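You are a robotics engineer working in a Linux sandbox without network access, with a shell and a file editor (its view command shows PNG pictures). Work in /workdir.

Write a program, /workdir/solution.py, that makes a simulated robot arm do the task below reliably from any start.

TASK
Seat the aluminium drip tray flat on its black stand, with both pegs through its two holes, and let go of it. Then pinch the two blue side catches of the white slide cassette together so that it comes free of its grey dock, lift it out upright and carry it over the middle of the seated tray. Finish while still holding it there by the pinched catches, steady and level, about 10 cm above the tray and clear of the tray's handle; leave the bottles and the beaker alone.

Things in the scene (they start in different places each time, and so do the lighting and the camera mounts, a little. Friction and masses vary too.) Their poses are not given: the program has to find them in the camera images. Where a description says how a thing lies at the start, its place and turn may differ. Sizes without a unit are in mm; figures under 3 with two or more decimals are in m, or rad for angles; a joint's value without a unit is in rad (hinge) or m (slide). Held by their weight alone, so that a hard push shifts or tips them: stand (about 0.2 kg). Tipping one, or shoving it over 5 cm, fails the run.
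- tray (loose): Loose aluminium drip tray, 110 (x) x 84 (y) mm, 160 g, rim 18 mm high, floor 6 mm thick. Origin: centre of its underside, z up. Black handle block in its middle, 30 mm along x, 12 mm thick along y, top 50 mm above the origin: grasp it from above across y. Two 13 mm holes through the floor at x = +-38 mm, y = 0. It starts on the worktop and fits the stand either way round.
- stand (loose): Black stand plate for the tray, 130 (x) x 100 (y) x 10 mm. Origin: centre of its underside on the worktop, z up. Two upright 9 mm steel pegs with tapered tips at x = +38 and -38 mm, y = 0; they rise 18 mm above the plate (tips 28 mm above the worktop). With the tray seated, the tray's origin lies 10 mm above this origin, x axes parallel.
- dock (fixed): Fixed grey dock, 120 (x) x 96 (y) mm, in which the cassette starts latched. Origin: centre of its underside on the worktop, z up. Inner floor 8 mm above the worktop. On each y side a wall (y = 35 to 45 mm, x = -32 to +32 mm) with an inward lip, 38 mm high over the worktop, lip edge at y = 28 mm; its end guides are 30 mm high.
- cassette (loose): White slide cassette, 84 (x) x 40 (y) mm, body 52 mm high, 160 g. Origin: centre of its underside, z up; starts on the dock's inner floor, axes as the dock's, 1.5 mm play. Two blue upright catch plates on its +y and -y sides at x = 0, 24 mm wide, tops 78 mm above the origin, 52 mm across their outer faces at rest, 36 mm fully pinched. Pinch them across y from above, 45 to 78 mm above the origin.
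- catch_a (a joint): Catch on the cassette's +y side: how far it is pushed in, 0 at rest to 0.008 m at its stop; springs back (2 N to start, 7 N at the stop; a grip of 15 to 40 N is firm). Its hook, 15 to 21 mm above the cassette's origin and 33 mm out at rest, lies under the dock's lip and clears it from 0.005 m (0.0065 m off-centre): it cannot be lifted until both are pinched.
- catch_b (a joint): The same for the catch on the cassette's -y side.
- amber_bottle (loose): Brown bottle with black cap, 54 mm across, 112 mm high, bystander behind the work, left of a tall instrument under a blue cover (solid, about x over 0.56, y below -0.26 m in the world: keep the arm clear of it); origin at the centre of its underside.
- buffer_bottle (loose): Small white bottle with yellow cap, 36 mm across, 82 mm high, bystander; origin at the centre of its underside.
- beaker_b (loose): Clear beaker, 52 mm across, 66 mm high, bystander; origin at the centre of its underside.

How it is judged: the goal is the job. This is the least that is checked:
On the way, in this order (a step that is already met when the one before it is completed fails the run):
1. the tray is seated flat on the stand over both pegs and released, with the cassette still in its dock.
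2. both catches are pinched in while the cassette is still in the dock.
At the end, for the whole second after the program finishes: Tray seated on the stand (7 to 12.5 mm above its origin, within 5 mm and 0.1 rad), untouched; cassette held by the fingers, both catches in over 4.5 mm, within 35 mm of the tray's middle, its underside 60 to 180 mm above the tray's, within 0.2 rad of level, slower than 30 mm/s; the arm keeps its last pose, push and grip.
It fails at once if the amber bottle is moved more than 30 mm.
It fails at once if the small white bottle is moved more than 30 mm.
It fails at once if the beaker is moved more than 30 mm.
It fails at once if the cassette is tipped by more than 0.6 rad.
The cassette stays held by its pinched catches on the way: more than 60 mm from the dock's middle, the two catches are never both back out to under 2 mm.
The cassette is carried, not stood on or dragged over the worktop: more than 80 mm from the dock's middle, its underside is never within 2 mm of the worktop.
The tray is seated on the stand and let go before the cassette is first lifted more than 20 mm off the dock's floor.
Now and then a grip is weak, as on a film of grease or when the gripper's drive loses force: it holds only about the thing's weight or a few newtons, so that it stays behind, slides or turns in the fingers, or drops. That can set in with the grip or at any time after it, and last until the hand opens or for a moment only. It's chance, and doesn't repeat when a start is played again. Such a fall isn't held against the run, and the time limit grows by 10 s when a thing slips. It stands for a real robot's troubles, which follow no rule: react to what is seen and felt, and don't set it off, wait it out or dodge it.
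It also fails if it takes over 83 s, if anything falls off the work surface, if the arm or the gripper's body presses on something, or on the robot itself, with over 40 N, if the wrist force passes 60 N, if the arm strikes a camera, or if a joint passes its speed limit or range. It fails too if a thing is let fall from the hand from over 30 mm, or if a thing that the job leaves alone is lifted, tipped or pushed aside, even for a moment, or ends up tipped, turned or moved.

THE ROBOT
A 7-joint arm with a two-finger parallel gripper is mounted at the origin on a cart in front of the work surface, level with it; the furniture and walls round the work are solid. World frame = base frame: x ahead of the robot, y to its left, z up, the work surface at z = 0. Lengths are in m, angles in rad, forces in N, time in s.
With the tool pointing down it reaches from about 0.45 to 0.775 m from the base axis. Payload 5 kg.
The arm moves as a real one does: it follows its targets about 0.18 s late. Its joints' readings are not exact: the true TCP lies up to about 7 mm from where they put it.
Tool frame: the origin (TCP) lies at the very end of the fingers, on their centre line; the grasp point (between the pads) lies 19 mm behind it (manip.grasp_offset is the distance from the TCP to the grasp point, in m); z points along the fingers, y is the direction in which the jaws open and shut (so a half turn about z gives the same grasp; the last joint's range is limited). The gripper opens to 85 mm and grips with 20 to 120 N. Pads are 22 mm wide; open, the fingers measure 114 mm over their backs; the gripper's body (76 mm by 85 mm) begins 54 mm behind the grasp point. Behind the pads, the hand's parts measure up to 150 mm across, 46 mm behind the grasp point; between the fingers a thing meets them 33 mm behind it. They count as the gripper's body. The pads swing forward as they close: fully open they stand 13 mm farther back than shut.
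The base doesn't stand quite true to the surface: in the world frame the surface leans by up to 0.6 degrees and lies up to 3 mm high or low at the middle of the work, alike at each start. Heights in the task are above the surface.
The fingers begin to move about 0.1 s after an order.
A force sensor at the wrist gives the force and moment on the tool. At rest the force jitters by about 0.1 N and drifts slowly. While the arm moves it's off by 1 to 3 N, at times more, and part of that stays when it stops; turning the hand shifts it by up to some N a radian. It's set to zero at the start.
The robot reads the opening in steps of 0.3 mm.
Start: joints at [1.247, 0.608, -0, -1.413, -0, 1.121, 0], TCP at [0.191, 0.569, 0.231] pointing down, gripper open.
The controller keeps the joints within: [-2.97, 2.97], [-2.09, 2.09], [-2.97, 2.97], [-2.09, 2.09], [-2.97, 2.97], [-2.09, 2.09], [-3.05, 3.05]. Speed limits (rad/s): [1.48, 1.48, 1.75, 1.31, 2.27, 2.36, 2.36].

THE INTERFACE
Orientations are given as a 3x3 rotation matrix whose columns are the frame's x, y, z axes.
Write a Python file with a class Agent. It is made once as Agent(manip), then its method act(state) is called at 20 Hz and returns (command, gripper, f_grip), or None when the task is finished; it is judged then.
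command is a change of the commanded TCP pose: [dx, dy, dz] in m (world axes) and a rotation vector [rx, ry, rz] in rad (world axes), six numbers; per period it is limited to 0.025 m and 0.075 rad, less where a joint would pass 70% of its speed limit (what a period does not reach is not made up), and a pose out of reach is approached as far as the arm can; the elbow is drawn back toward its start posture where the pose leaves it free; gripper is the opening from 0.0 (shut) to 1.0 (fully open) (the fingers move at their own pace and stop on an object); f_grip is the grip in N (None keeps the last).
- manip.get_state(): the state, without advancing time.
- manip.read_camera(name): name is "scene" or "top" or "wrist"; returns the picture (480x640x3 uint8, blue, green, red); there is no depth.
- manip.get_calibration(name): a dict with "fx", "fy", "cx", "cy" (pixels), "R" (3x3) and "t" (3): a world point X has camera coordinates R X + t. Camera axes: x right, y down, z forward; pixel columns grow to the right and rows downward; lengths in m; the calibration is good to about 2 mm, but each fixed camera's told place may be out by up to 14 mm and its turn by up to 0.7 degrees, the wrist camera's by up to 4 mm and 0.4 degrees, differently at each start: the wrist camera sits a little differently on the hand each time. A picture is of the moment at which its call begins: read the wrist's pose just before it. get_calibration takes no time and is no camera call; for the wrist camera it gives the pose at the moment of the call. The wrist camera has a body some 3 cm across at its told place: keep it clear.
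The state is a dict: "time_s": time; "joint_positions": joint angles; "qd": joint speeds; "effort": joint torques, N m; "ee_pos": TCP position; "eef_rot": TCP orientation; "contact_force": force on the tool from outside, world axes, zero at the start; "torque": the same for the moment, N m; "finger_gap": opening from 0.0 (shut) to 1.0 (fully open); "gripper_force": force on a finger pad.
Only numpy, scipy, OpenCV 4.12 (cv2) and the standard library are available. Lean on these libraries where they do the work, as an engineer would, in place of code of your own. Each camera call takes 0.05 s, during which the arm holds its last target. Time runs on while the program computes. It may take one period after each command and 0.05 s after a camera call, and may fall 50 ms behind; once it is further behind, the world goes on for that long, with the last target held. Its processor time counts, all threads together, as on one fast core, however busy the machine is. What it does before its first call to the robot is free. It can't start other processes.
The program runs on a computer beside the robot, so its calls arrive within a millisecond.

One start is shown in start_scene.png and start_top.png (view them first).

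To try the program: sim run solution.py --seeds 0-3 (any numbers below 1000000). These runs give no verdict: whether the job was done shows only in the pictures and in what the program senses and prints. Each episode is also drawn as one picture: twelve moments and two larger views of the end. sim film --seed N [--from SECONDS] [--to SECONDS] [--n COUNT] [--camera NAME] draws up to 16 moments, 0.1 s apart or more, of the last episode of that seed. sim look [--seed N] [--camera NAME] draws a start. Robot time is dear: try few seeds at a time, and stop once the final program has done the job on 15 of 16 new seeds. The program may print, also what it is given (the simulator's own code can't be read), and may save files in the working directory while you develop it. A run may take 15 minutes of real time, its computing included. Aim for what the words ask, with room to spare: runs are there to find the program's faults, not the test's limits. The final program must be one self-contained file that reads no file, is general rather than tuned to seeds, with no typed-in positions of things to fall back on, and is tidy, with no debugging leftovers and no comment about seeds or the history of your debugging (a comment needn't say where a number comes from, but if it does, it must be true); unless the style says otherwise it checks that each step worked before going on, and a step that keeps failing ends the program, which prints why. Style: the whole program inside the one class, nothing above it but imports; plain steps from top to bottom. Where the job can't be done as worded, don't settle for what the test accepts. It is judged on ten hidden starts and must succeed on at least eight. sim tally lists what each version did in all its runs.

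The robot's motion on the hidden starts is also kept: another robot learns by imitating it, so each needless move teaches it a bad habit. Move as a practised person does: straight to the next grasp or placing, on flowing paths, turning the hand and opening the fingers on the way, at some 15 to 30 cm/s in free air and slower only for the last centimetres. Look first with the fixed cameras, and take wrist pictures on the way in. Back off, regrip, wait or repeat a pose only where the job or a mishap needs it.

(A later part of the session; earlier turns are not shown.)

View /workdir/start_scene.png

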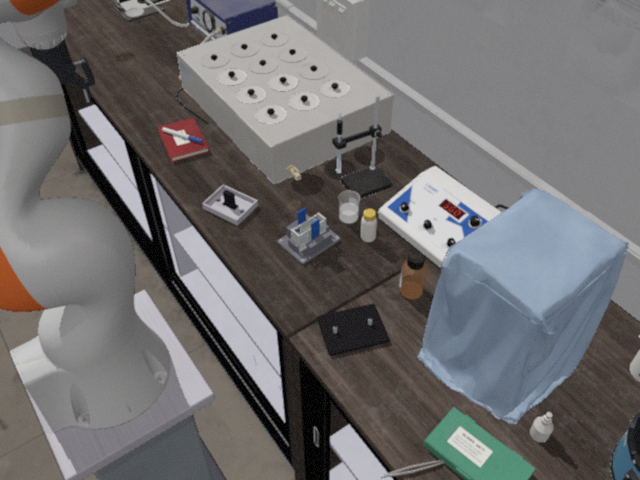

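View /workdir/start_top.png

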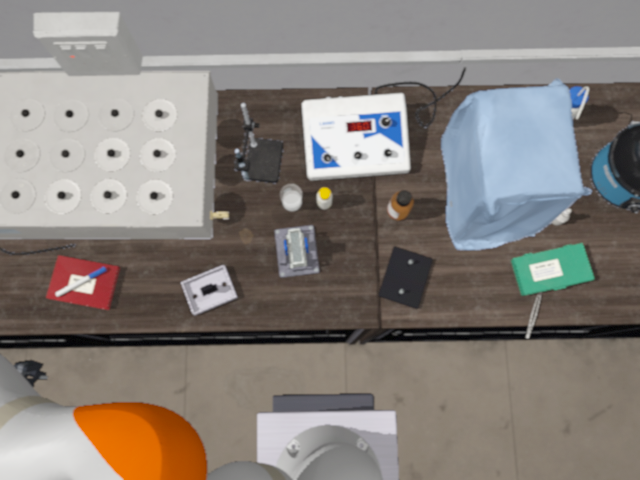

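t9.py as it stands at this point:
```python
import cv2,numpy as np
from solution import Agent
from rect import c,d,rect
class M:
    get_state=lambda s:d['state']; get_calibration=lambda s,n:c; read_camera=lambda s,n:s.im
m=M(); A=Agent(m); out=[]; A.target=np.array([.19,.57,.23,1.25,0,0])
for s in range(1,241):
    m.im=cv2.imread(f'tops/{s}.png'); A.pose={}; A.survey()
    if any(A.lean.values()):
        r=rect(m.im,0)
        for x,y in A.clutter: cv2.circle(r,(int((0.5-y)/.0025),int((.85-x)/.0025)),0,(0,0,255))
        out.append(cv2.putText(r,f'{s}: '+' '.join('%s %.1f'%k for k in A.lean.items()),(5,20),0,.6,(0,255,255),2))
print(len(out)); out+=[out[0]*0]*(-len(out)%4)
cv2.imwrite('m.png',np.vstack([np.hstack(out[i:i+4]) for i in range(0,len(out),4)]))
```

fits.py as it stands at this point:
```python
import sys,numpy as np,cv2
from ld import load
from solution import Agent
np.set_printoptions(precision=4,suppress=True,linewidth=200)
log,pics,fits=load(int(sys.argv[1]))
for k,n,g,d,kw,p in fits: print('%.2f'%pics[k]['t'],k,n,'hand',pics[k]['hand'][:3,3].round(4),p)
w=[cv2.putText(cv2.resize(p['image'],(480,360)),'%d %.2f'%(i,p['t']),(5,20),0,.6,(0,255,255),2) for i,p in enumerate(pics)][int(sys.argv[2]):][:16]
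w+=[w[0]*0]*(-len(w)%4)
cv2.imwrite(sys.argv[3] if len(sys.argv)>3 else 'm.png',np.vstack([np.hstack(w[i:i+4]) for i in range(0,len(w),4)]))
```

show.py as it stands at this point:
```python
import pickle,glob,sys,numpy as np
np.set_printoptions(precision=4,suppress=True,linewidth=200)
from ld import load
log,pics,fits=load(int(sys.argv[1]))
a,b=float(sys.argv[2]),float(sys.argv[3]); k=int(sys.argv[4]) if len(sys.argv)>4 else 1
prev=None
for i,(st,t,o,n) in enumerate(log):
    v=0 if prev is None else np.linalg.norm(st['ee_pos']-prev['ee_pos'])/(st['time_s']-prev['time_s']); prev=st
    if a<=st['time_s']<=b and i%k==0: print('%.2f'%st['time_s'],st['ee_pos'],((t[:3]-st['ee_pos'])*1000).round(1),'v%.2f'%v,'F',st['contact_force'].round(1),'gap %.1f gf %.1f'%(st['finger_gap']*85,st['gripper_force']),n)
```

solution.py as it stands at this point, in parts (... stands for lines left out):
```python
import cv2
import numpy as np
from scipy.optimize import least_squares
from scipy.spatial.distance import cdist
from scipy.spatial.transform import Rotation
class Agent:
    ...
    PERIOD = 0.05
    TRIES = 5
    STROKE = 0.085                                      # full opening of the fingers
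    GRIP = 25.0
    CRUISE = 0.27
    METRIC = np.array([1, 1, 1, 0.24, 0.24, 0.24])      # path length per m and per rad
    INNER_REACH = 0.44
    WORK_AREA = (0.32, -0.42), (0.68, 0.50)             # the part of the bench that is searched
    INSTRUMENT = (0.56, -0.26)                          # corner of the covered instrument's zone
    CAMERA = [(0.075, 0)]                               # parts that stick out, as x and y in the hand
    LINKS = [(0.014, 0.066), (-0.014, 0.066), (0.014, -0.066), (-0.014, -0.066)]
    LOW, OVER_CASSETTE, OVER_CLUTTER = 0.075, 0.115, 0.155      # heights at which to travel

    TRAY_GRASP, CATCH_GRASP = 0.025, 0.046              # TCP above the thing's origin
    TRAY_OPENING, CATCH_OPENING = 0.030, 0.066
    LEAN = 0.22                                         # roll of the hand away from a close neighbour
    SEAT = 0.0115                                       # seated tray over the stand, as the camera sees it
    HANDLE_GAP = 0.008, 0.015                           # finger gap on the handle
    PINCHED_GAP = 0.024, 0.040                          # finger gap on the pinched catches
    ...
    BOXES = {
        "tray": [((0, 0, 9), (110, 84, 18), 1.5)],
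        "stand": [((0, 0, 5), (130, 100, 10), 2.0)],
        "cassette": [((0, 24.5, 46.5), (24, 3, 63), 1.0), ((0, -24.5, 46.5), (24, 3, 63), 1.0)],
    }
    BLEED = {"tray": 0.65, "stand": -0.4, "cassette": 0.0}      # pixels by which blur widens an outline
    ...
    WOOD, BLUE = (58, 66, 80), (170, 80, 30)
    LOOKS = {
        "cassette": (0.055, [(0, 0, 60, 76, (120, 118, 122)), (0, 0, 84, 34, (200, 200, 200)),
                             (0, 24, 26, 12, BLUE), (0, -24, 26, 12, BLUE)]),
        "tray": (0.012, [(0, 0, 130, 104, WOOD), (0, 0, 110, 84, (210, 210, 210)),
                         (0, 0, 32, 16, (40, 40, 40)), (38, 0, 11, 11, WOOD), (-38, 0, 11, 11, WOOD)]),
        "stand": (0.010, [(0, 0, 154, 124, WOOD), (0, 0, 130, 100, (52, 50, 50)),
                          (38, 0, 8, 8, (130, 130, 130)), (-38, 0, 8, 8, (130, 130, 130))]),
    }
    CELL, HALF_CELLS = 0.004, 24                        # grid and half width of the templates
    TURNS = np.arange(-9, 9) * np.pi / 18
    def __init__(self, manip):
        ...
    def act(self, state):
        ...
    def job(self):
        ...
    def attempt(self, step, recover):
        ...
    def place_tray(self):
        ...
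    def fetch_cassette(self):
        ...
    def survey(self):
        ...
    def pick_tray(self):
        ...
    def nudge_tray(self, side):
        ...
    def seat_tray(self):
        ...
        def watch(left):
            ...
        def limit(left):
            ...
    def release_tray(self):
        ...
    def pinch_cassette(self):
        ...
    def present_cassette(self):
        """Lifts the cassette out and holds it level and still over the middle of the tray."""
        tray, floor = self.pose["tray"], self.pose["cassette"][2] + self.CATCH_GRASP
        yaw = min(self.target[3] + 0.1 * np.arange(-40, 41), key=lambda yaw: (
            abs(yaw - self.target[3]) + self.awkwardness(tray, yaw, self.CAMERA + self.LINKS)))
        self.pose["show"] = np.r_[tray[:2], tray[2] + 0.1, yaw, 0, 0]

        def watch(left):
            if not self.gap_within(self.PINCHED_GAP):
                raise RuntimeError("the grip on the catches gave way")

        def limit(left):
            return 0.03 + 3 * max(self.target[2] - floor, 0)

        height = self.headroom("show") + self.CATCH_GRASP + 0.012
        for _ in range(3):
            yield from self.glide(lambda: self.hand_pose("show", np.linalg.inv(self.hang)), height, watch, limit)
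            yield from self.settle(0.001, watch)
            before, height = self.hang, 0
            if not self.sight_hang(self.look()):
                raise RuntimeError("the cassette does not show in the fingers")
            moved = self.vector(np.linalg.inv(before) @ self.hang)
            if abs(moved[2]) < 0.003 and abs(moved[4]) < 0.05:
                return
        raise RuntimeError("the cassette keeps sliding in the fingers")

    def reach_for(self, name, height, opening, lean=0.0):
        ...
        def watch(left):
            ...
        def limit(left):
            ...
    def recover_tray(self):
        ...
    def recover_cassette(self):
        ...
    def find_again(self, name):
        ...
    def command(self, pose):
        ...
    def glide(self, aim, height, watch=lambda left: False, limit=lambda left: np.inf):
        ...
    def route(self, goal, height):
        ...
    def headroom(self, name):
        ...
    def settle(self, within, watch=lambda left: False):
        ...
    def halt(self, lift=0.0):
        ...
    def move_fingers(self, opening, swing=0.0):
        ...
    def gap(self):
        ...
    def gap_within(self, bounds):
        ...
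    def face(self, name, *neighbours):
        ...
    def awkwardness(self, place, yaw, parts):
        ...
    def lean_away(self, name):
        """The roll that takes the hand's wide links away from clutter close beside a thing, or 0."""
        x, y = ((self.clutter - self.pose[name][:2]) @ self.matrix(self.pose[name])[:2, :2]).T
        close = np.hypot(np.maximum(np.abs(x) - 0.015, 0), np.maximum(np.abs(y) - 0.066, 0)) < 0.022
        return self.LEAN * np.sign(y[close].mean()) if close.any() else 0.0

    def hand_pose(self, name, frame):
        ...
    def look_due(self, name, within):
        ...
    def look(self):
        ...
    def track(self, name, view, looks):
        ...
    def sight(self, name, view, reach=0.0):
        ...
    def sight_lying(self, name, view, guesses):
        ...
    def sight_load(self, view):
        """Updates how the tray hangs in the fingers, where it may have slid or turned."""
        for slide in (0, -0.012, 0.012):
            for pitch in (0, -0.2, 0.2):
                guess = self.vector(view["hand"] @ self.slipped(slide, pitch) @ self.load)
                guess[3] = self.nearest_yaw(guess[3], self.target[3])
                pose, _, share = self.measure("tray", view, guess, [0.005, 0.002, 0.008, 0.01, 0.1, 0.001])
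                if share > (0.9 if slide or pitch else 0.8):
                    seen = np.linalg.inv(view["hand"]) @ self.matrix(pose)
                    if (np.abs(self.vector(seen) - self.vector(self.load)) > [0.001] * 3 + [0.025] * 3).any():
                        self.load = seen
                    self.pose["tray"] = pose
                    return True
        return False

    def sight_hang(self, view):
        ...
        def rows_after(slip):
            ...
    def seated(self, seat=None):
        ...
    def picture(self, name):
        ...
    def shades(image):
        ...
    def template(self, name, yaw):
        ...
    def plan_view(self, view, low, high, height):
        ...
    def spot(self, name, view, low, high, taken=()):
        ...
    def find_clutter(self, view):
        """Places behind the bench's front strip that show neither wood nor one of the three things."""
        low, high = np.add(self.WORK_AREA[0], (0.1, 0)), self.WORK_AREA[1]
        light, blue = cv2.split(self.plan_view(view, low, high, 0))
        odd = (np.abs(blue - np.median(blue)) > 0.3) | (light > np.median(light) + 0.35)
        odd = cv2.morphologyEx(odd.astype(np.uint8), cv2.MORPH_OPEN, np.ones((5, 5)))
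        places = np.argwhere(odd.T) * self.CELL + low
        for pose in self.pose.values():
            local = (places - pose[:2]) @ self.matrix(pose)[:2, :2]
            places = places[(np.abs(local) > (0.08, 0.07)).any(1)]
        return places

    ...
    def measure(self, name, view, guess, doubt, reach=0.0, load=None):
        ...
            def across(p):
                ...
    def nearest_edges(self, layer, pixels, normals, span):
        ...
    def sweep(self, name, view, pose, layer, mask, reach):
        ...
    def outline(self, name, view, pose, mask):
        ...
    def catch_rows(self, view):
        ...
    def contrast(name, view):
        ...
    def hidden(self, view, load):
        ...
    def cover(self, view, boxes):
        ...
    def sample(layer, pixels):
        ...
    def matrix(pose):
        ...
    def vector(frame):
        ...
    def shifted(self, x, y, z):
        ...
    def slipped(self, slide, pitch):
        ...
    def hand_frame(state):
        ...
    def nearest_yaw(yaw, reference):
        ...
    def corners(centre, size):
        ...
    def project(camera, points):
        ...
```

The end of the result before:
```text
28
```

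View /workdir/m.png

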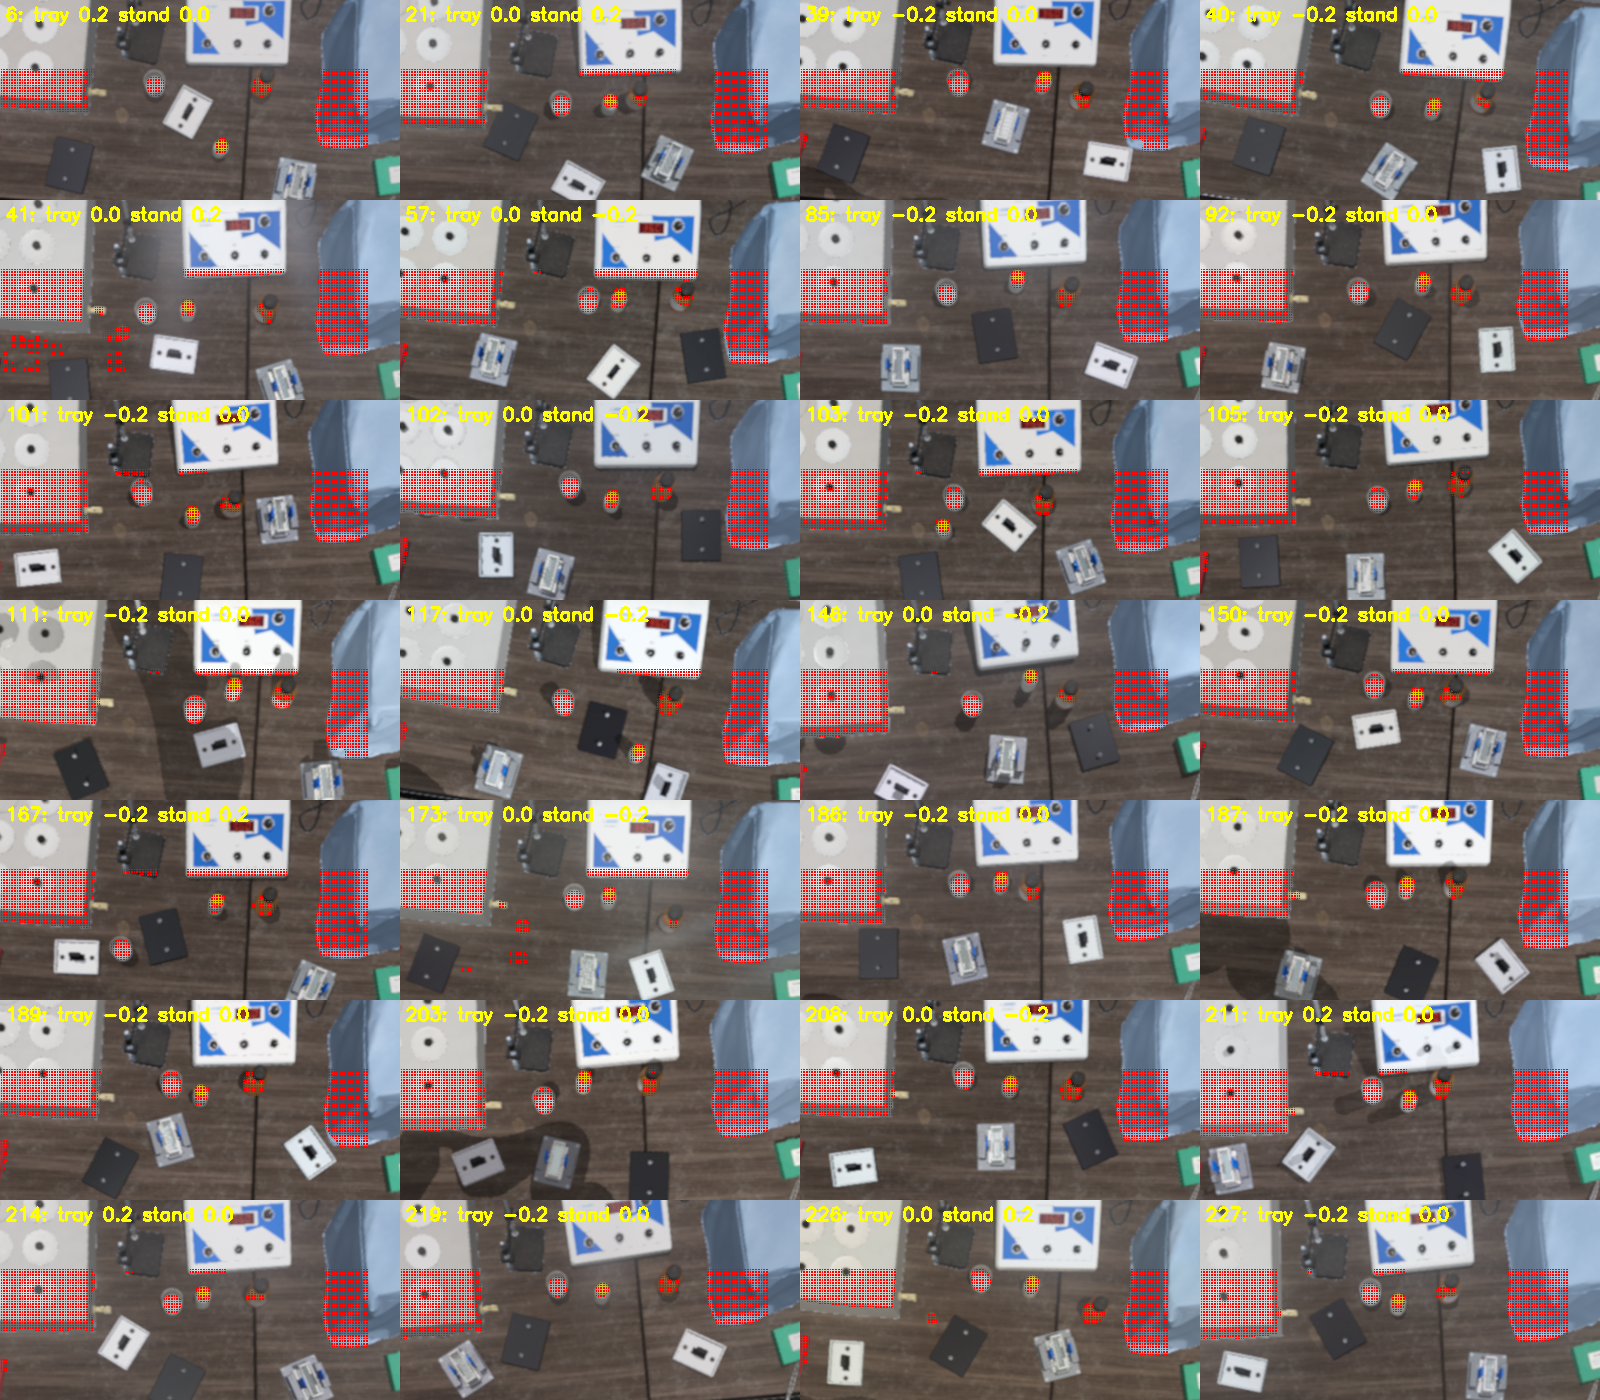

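```bash
cd /workdir; python3 - <<'E'
s=open('solution.py').read()
def rep(a,b,n=1):
    global s
    assert s.count(a)==n,(a,s.count(a))
    s=s.replace(a,b)
rep('''        light, blue = cv2.split(self.plan_view(view, low, high, 0))
        odd = (np.abs(blue - np.median(blue)) > 0.3) | (light > np.median(light) + 0.35)
        odd = cv2.morphologyEx(odd.astype(np.uint8), cv2.MORPH_OPEN, np.ones((5, 5)))
''','''        flat = self.plan_view(view, low, high, 0)
        light, blue = cv2.split(flat - np.median(flat, (0, 1)))
        odd = ((light > 0.35) | (blue > 0.3) | (blue < -0.55)).astype(np.uint8)
        odd = cv2.morphologyEx(odd, cv2.MORPH_OPEN, np.ones((5, 5)))
        odd |= cv2.dilate(odd & (blue > 1.1), np.ones((7, 7)))      # the blue cover is solid beyond its skirt
''')
rep('0.066, 0)) < 0.022','0.066, 0)) < 0.01')
open('solution.py','w').write(s)
E
python3 t9.py
```

View /workdir/m.png

```bash
cd /workdir; python3 mkdev.py; for s in 189 57; do sim run dev.py --seeds $s; done
```

```text
10
```

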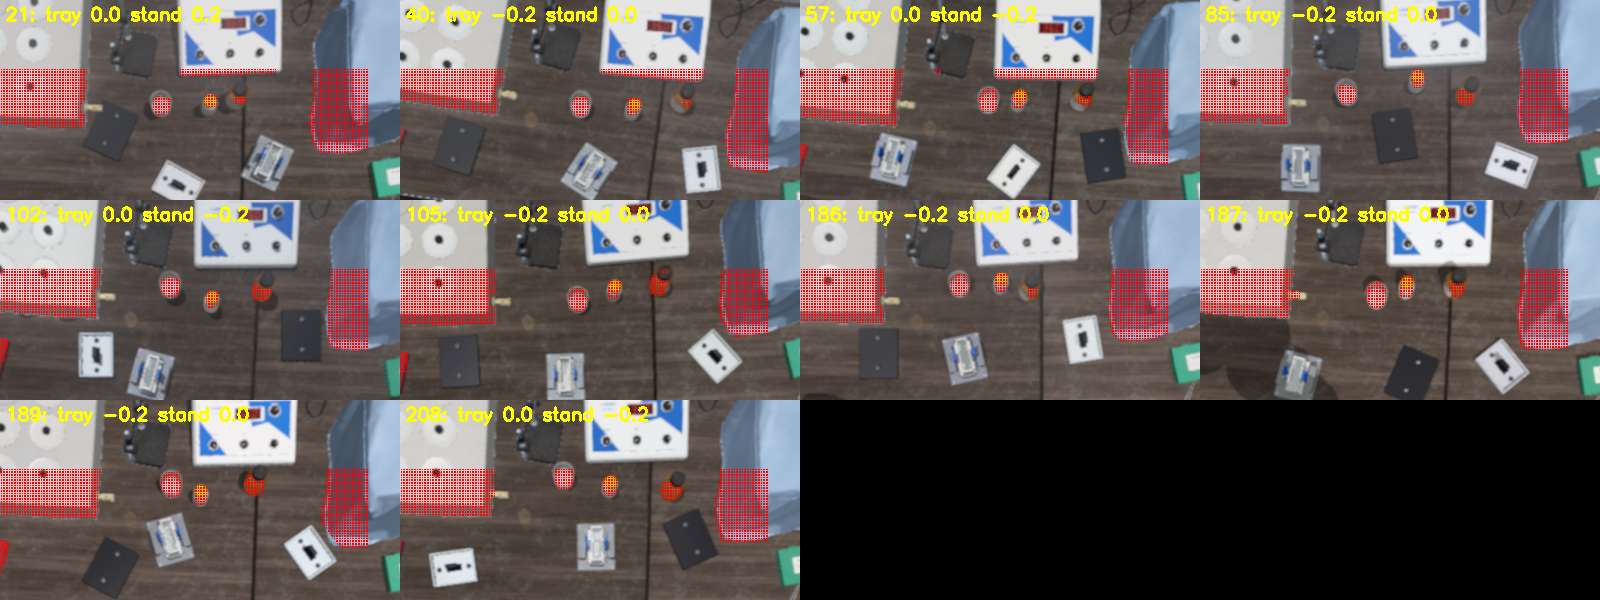

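```text
seed 189: ran (17.48 s, 0.23 s of it while the program computed)
  peaks (forces smoothed over 0.04 s; joint_speed as a share of its limit): {'wrist_N': 12.97, 'joint_speed': 0.48}
  printed:
    seat [ 0.0001  0.      0.0132 -0.0045 -0.0001 -0.    ] sd 0.0009 {'stand': 0.0}
    hang True [ 0.0003 -0.0023 -0.0501  0.     -0.0039  0.    ] gap 31.7 over tray [ 0.0006 -0.0007  0.1003]
    Done: the tray is seated and the cassette is held over it.
seed 189 drawn, picture: /workdir/pics/film_24_189.png
1 run
seed 57: ran (18.12 s, 0.22 s of it while the program computed)
  peaks (forces smoothed over 0.04 s; joint_speed as a share of its limit): {'wrist_N': 4.69, 'joint_speed': 0.39}
  printed:
    seat [ 0.0001  0.0016  0.0121  0.0003 -0.      0.    ] sd 0.0009 {'stand': np.float64(-0.22)}
    hang True [ 0.      0.0003 -0.0506  0.      0.      0.    ] gap 31.4 over tray [-0.0001  0.0002  0.101 ]
    Done: the tray is seated and the cassette is held over it.
seed 57 drawn, picture: /workdir/pics/film_25_57.png
1 run
```

```bash
cd /workdir; python3 fits.py -1 5 | tail -12;  python3 fits.py -2 1 m2.png | head -8; python3 show.py -2 4.5 7.5 2; for s in 40 102; do sim run dev.py --seeds $s; done
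```

View /workdir/m.png

View /workdir/pics/film_25_57.png

```text
6.77 7 tray hand [ 0.5376 -0.2463  0.1395] [ 0.5388 -0.2512  0.1142  0.2017  0.0085 -0.2217  0.0002  0.7598]
6.77 7 tray hand [ 0.5376 -0.2463  0.1395] [ 0.5389 -0.2512  0.1141  0.2042 -0.0027 -0.217   0.0002  0.7611]
6.77 7 tray hand [ 0.5376 -0.2463  0.1395] [ 0.5479 -0.2494  0.1142  0.2069 -0.0089 -0.2209  0.0002  0.    ]
6.77 7 tray hand [ 0.5376 -0.2463  0.1395] [ 0.5356 -0.252   0.1093  0.1478  0.314  -0.2217  0.0007  0.4088]
6.77 7 tray hand [ 0.5376 -0.2463  0.1395] [ 0.5389 -0.2512  0.1142  0.2041 -0.0022 -0.217   0.0002  0.7611]
6.77 7 tray hand [ 0.5376 -0.2463  0.1395] [ 0.539  -0.2513  0.1141  0.207  -0.0112 -0.2209  0.0002  0.7556]
6.77 7 tray hand [ 0.5376 -0.2463  0.1395] [ 0.5362 -0.2517  0.1143  0.2     0.0034 -0.2217  0.0002  0.4855]
6.77 7 stand hand [ 0.5376 -0.2463  0.1395] [ 0.5393 -0.2533  0.0067  0.2161 -0.      0.      0.0009  1.    ]
8.72 8 tray hand [ 0.5381 -0.2489  0.0521] [ 0.5395 -0.2538  0.0269  0.2173 -0.0052 -0.2201  0.0002  0.9944]
9.17 9 tray hand [ 0.5381 -0.2488  0.0529] [ 0.5391 -0.2517  0.0188  0.2164 -0.0001  0.      0.0002  1.    ]
11.47 10 cassette hand [0.4973 0.1823 0.1549] [ 0.484   0.2792  0.01   -0.1732  0.     -0.0001  0.0009  0.8101]
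11.82 11 cassette hand [0.4877 0.2578 0.1393] [ 0.4833  0.2771  0.0098 -0.1636  0.0003  0.      0.0009  0.8652]
3.68 1 tray hand [ 0.483  -0.1787  0.1626] [ 0.511  -0.2739  0.0022  0.645  -0.     -0.      0.0007  0.958 ]
4.08 2 tray hand [ 0.5079 -0.2598  0.1276] [ 0.5085 -0.2689  0.0073  0.6459 -0.0001 -0.      0.0003  1.    ]
4.48 3 tray hand [ 0.5074 -0.2675  0.0627] [ 0.5079 -0.2688  0.0076  0.6485 -0.0002 -0.      0.0003  0.9928]
5.83 4 tray hand [ 0.4891 -0.244   0.0325] [ 0.4955 -0.2533  0.0078  0.6494 -0.0001 -0.0001  0.0002  1.    ]
6.53 5 tray hand [ 0.4954 -0.2532  0.0332] [ 0.4967 -0.2551  0.008   0.6499 -0.0002 -0.0001  0.0002  1.    ]
8.88 6 tray hand [0.4642 0.1157 0.18  ] [ 0.4639  0.1134  0.1548 -0.1005 -0.0059 -0.0001  0.0002  0.7472]
8.88 6 tray hand [0.4642 0.1157 0.18  ] [ 0.464   0.1134  0.1547 -0.1003 -0.0066 -0.0002  0.0002  0.7416]
8.88 6 tray hand [0.4642 0.1157 0.18  ] [ 0.4613  0.1137  0.1548 -0.1001 -0.0054  0.0001  0.0002  0.6047]
4.63 [ 0.5069 -0.267   0.0492] [ -0.6   0.2 -12.6] v0.07 F [ 0.1 -0.2 -0.4] gap 30.0 gf 0.0 place_tray/pick_tray/reach_for/glide
4.73 [ 0.5067 -0.2669  0.0432] [ -0.4   0.1 -10.5] v0.06 F [-0.7 -0.5 -0.3] gap 30.0 gf 0.0 place_tray/pick_tray/reach_for/glide
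4.83 [ 0.5065 -0.2668  0.0381] [-0.2  0.1 -5.4] v0.05 F [ 0.1 -0.  -0.3] gap 30.0 gf 0.0 place_tray/pick_tray/reach_for/settle
4.93 [ 0.5063 -0.2667  0.0347] [-1.8  2.4 -2.1] v0.03 F [ 0.1  0.1 -0.7] gap 30.0 gf 0.0 place_tray/pick_tray/nudge_tray/glide
5.03 [ 0.5058 -0.2661  0.0333] [-3.7  4.9 -0.7] v0.02 F [ 0.1  0.  -0.5] gap 30.0 gf 0.0 place_tray/pick_tray/nudge_tray/glide
5.13 [ 0.5044 -0.2642  0.0328] [-4.7  6.2 -0.1] v0.03 F [ 0.2 -0.2  0.1] gap 30.0 gf 0.0 place_tray/pick_tray/nudge_tray/glide
5.23 [ 0.5024 -0.2616  0.0326] [-5.1  6.7  0. ] v0.03 F [ 0.2 -0.8  0.7] gap 30.0 gf 0.4 place_tray/pick_tray/nudge_tray/glide
5.33 [ 0.5002 -0.2586  0.0325] [-5.3  6.9  0.1] v0.04 F [ 0.3 -0.3  0.6] gap 30.0 gf 0.3 place_tray/pick_tray/nudge_tray/glide
5.43 [ 0.4978 -0.2555  0.0325] [-5.3  7.   0.1] v0.04 F [-0.1 -0.8  0.3] gap 30.0 gf 0.3 place_tray/pick_tray/nudge_tray/glide
5.53 [ 0.4954 -0.2523  0.0325] [-5.3  7.   0.1] v0.04 F [ 0.3 -0.7  0.6] gap 30.0 gf 0.3 place_tray/pick_tray/nudge_tray/glide
5.63 [ 0.493  -0.2492  0.0325] [-4.9  6.5  0.1] v0.04 F [0.4 0.3 0.8] gap 30.0 gf 0.2 place_tray/pick_tray/nudge_tray/glide
5.73 [ 0.4906 -0.2461  0.0325] [-2.7  3.5  0.1] v0.04 F [0.6 0.1 0.5] gap 30.0 gf 0.2 place_tray/pick_tray/nudge_tray/settle
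5.83 [ 0.4891 -0.244   0.0325] [ 0.  -0.1  0.1] v0.02 F [ 0.2 -0.5  0.3] gap 30.0 gf 0.2 place_tray/pick_tray/nudge_tray/reach_for/glide
5.98 [ 0.4884 -0.2431  0.0326] [ 4.1 -5.9  0.1] v0.00 F [-0.7  0.5  0.1] gap 30.0 gf 0.0 place_tray/pick_tray/nudge_tray/reach_for/glide
6.08 [ 0.4897 -0.245   0.0327] [ 5.1 -7.5  0.2] v0.03 F [-0.5  0.2  0.1] gap 30.0 gf 0.0 place_tray/pick_tray/nudge_tray/reach_for/glide
6.18 [ 0.492  -0.2483  0.0327] [ 3.4 -5.   0.1] v0.04 F [ 0.1  0.4 -0.2] gap 30.0 gf 0.0 place_tray/pick_tray/nudge_tray/reach_for/settle
6.28 [ 0.494  -0.2512  0.0328] [ 1.5 -2.1  0. ] v0.03 F [ 0.5 -0.1 -0.2] gap 30.0 gf 0.0 place_tray/pick_tray/move_fingers
6.38 [ 0.4949 -0.2526  0.0328] [ 0.5 -0.8  1. ] v0.01 F [ 0.2 -0.2 -0.2] gap 24.0 gf 0.0 place_tray/pick_tray/move_fingers
6.48 [ 0.4953 -0.2531  0.033 ] [ 0.2 -0.3  0.8] v0.01 F [-0.2 -0.6  3.5] gap 11.5 gf 28.5 place_tray/pick_tray/move_fingers
6.63 [ 0.4954 -0.2532  0.0336] [ 0.1 -0.1  6.3] v0.00 F [-0.   0.1 -2.4] gap 11.5 gf 27.8 place_tray/seat_tray/glide
6.73 [ 0.4953 -0.2532  0.035 ] [ 0.1 -0.1 18.8] v0.02 F [-0.   0.1 -3.4] gap 11.5 gf 27.8 place_tray/seat_tray/glide
6.83 [ 0.4953 -0.2532  0.0413] [ 0.2 -0.1 34.6] v0.08 F [ 0.4 -0.  -3.5] gap 11.5 gf 27.8 place_tray/seat_tray/glide
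6.93 [ 0.4953 -0.2533  0.0543] [ 0.1 -0.  48.6] v0.15 F [-0.1  0.5 -4.2] gap 11.5 gf 27.8 place_tray/seat_tray/glide
7.03 [ 0.4956 -0.2533  0.0743] [-0.1 -0.  55.5] v0.22 F [ 0.9  0.4 -3.3] gap 11.5 gf 27.8 place_tray/seat_tray/glide
7.13 [ 0.4958 -0.2534  0.0987] [-0.8  5.2 57.1] v0.25 F [ 0.6  0.8 -2.5] gap 11.5 gf 27.8 place_tray/seat_tray/glide
7.23 [ 0.4959 -0.2526  0.1246] [-2.5 23.3 47.3] v0.26 F [ 0.2 -1.6 -0.3] gap 11.5 gf 27.8 place_tray/seat_tray/glide
7.33 [ 0.4953 -0.2456  0.1484] [-3.9 39.6 30. ] v0.24 F [ 0.5 -2.5 -0.3] gap 11.5 gf 27.8 place_tray/seat_tray/glide
7.43 [ 0.4941 -0.2299  0.1651] [-4.8 48.1 14.9] v0.23 F [-1.3 -0.8  0.3] gap 11.5 gf 27.8 place_tray/seat_tray/glide
seed 40: ran (19.02 s, 0.23 s of it while the program computed)
  peaks (forces smoothed over 0.04 s; joint_speed as a share of its limit): {'wrist_N': 7.94, 'joint_speed': 0.47}
  printed:
    seat [-0.     -0.0001  0.0137  0.0021  0.      0.    ] sd 0.0008 {'stand': 0.0}
    hang True [-0.0007  0.0027 -0.0506  0.      0.0105  0.    ] gap 32.1 over tray [-0.0007  0.0002  0.1007]
    Done: the tray is seated and the cassette is held over it.
seed 40 drawn, picture: /workdir/pics/film_26_40.png
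1 run
seed 102: ran (17.12 s, 0.22 s of it while the program computed)
  peaks (forces smoothed over 0.04 s; joint_speed as a share of its limit): {'wrist_N': 4.2, 'joint_speed': 0.49}
  printed:
    seat [-0.      0.0026  0.012  -0.0013 -0.      0.    ] sd 0.0008 {'stand': np.float64(-0.22)}
    hang True [ 0.0003  0.0006 -0.0502  0.     -0.0039  0.    ] gap 32.1 over tray [-0.0001  0.0004  0.1014]
    Done: the tray is seated and the cassette is held over it.
seed 102 drawn, picture: /workdir/pics/film_27_102.png
1 run
```

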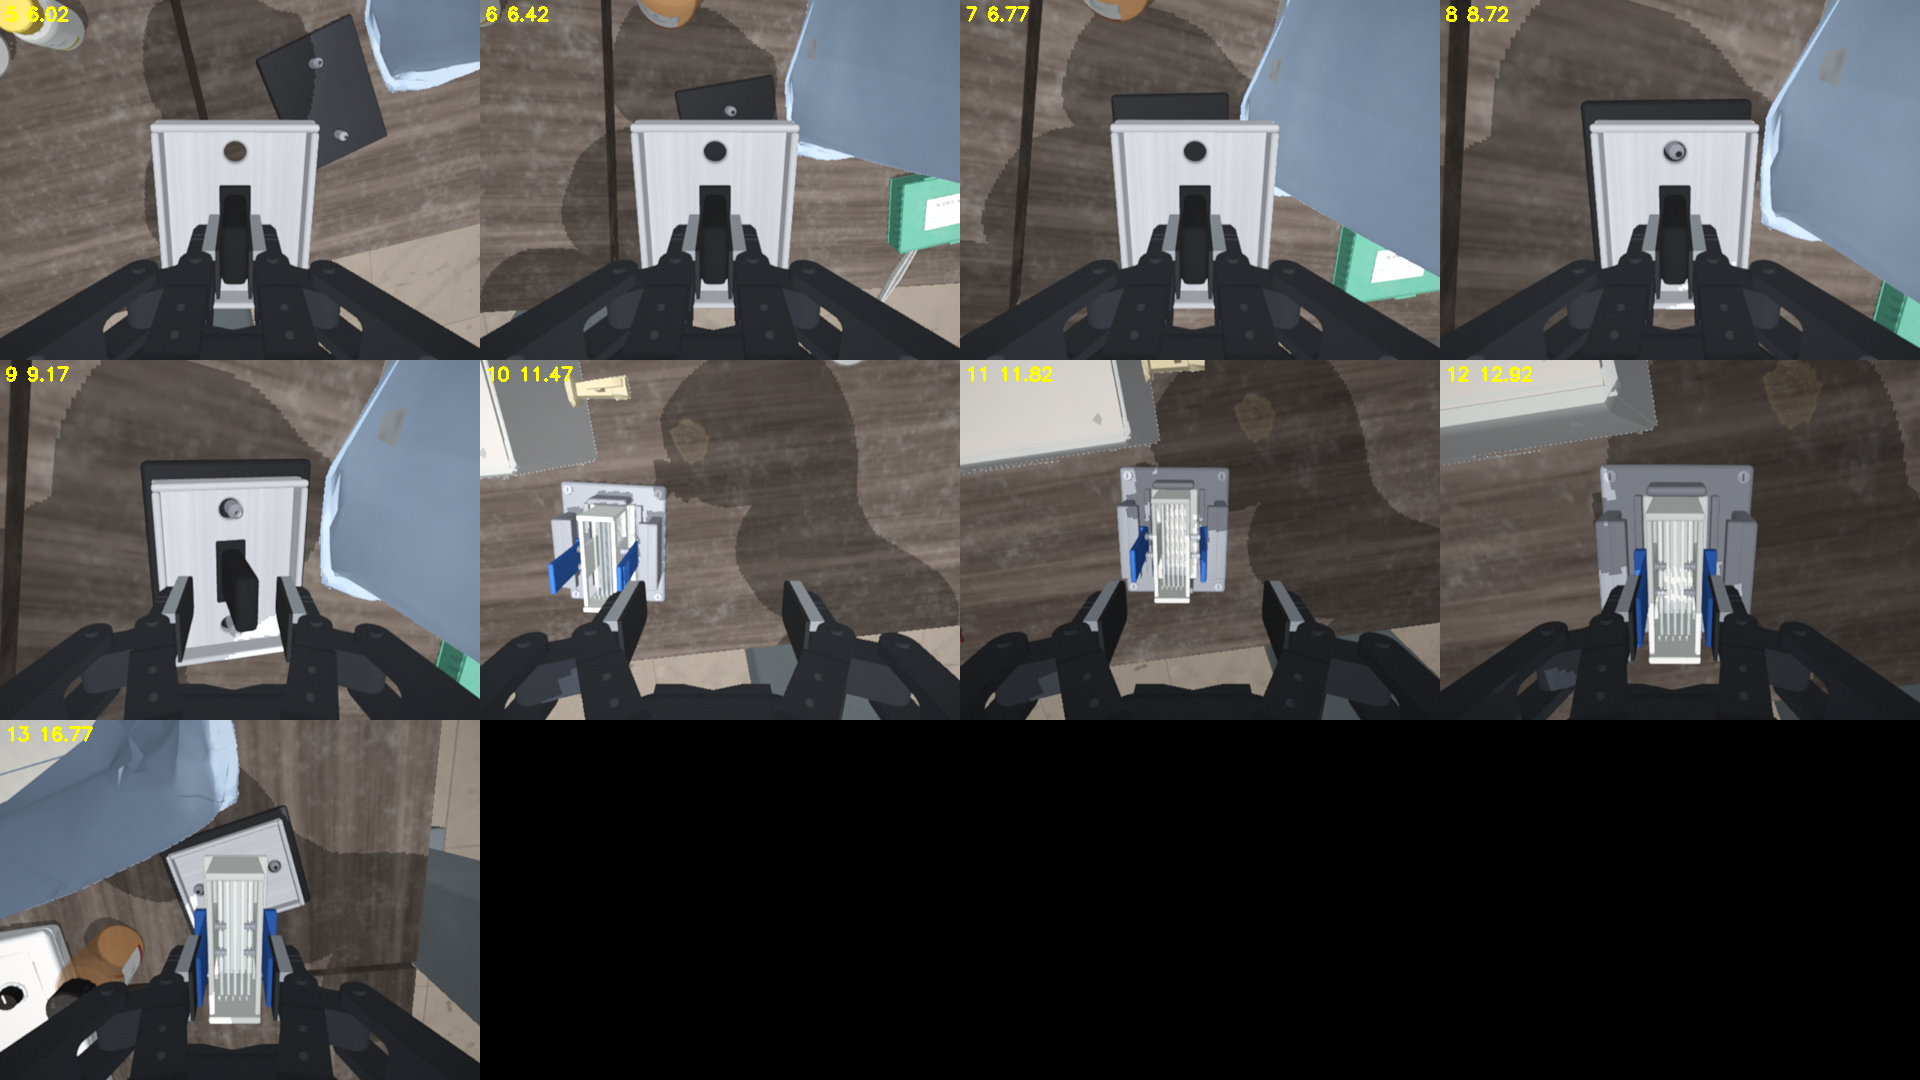

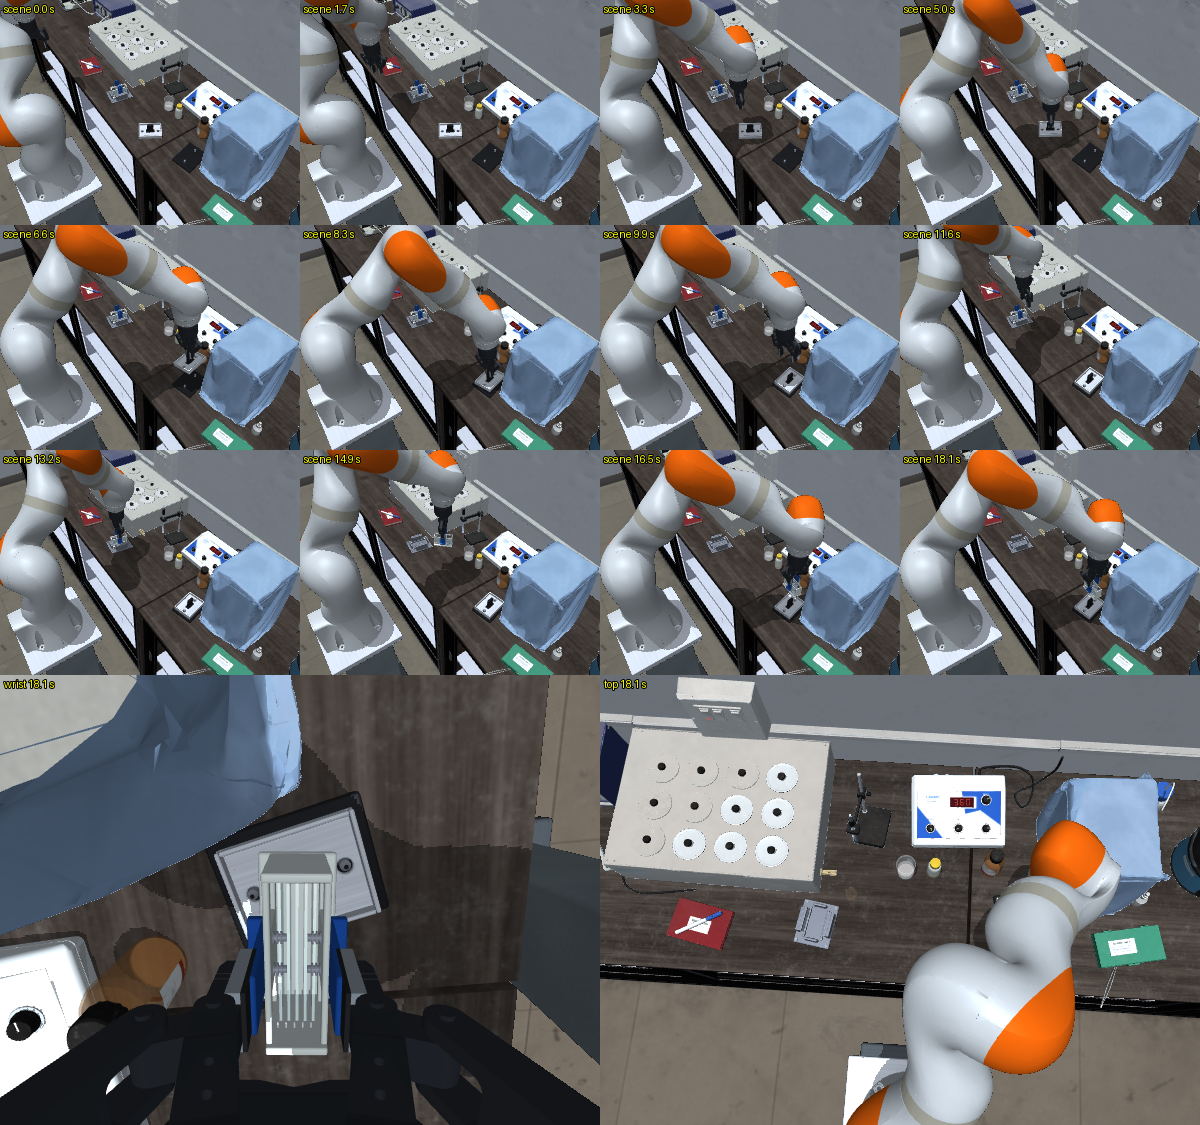

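```bash
cd /workdir; python3 - <<'E'
s=open('solution.py').read()
def rep(a,b,n=1):
    global s
    assert s.count(a)==n,(a,s.count(a))
    s=s.replace(a,b)
rep('''    CAMERA = [(0.075, 0)]                               # parts that stick out, as x and y in the hand
    LINKS = [(0.014, 0.066), (-0.014, 0.066), (0.014, -0.066), (-0.014, -0.066)]
''','''    CAMERA = [(0.075, 0)]                               # the wrist camera's place, as x and y in the hand
    HAND = [(0.095, 0.02), (0.095, -0.02),              # corners of the camera and of the fingers' links
            (0.014, 0.066), (0.014, -0.066), (-0.014, 0.066), (-0.014, -0.066)]
''')
rep('self.CAMERA + self.LINKS','self.HAND')
rep('''                if share > (0.9 if slide or pitch else 0.8):
                    seen = np.linalg.inv(view["hand"]) @ self.matrix(pose)
                    if (np.abs(self.vector(seen) - self.vector(self.load)) > [0.001] * 3 + [0.025] * 3).any():
                        self.load = seen
''','''                seen = np.linalg.inv(view["hand"]) @ self.matrix(pose)
                moved = (np.abs(self.vector(seen) - self.vector(self.load)) > [0.001] * 3 + [0.025] * 3).any()
                if share > (0.85 if moved else 0.65):
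                    self.load = seen if moved else self.load
''')
open('solution.py','w').write(s)
E
cat > inj.sh <<'E'
# seed, then faults: (step, condition, opening, periods or None = until the hand opens)
seed=$1; cat > inj.py <<X
Logged=Agent
class Agent(Logged):
    faults=[$2]; active=None
    def act(s,st):
        r=super().act(st)
        if r is None: return r
        z=st['ee_pos'][2]; D=lambda n:np.linalg.norm(st['ee_pos'][:2]-s.pose[n][:2])
        if not s.active and s.faults and s.faults[0][0] in s.where and eval(s.faults[0][1]):
            s.active=list(s.faults.pop(0)); print('INJECT %.2f'%st['time_s'],st['ee_pos'])
        if s.active:
            if s.opening>0.01 or s.active[3]==0: s.active=None
            else: s.active[3]-=1; return r[0],s.active[2]/.085,r[2]
        return r
X
python3 mkdev.py inj.py; sim run dev.py --seeds $seed
E
bash inj.sh 5 '("seat_tray","True",.018,8),("seat_tray","D(\"stand\")<0.22",.018,5),("present","True",.056,12)'
bash inj.sh 8 '("seat_tray","D(\"stand\")<0.02",.018,5),("present","D(\"cassette\")>0.12",.047,999)'
bash inj.sh 9 '("seat_tray","D(\"stand\")<0.15",.0135,1),("present","D(\"cassette\")>0.08",.058,8)'
```

```text
seed 5: ran (31.43 s, 0.43 s of it while the program computed)
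  peaks (forces smoothed over 0.04 s; joint_speed as a share of its limit): {'wrist_N': 3.59, 'joint_speed': 0.47}
  printed:
    INJECT 4.12 [ 0.503  -0.0024  0.0277]
    At 4.8 s the tray slipped out of the fingers; trying again.
    INJECT 9.02 [0.4783 0.1531 0.0999]
    At 9.5 s the tray slipped out of the fingers; trying again.
    seat [-0.     -0.      0.0121  0.0005  0.     -0.    ] sd 0.0039 {'stand': 0.0}
    INJECT 21.43 [ 0.4465 -0.2066  0.06  ]
    At 21.7 s the grip on the catches gave way; trying again.
    hang True [-0.0002 -0.0009 -0.0496  0.      0.0026  0.    ] gap 44.9 over tray [-0.0036 -0.5811  0.0049]
    hang True [ 0.     -0.0009 -0.0506  0.      0.      0.    ] gap 31.7 over tray [-0.     -0.0009  0.0999]
    Done: the tray is seated and the cassette is held over it.
seed 5 drawn, picture: /workdir/pics/film_28_5.png
1 run
seed 8: ran (20.92 s, 0.27 s of it while the program computed)
  peaks (forces smoothed over 0.04 s; joint_speed as a share of its limit): {'wrist_N': 37.94, 'joint_speed': 0.43}
  printed:
    INJECT 6.52 [ 0.4341 -0.1694  0.0929]
    seat [-0.0012  0.      0.0121 -0.0042 -0.     -0.    ] sd 0.0003 {'stand': 0.0}
    INJECT 12.07 [0.4304 0.1802 0.1413]
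    At 12.3 s the grip on the catches gave way; trying again.
    hang True [ 0.0006  0.0013 -0.0481  0.     -0.0091  0.    ] gap 44.9 over tray [-0.0007  0.313   0.0809]
    hang True [-0.0003  0.0013 -0.0511  0.      0.004   0.    ] gap 31.7 over tray [-0.0003  0.0006  0.0994]
    Done: the tray is seated and the cassette is held over it.
seed 8 drawn, picture: /workdir/pics/film_29_8.png
1 run
seed 9: ran (18.95 s, 0.35 s of it while the program computed)
  peaks (forces smoothed over 0.04 s; joint_speed as a share of its limit): {'wrist_N': 5.93, 'joint_speed': 0.37}
  printed:
    INJECT 4.28 [0.4631 0.1281 0.0997]
    seat [-0.0001  0.0001  0.0147  0.0005 -0.      0.    ] sd 0.0036 {'stand': 0.0}
    INJECT 11.47 [ 0.4665 -0.1132  0.1451]
    At 11.7 s the grip on the catches gave way; trying again.
    hang True [ 0.0003 -0.0016 -0.0486  0.     -0.0052  0.    ] gap 44.9 over tray [-0.0296 -0.0638  0.091 ]
    hang True [-0.0009 -0.0016 -0.0511  0.      0.0144  0.    ] gap 31.4 over tray [-0.0008 -0.0008  0.0993]
    Done: the tray is seated and the cassette is held over it.
seed 9 drawn, picture: /workdir/pics/film_30_9.png
1 run
```

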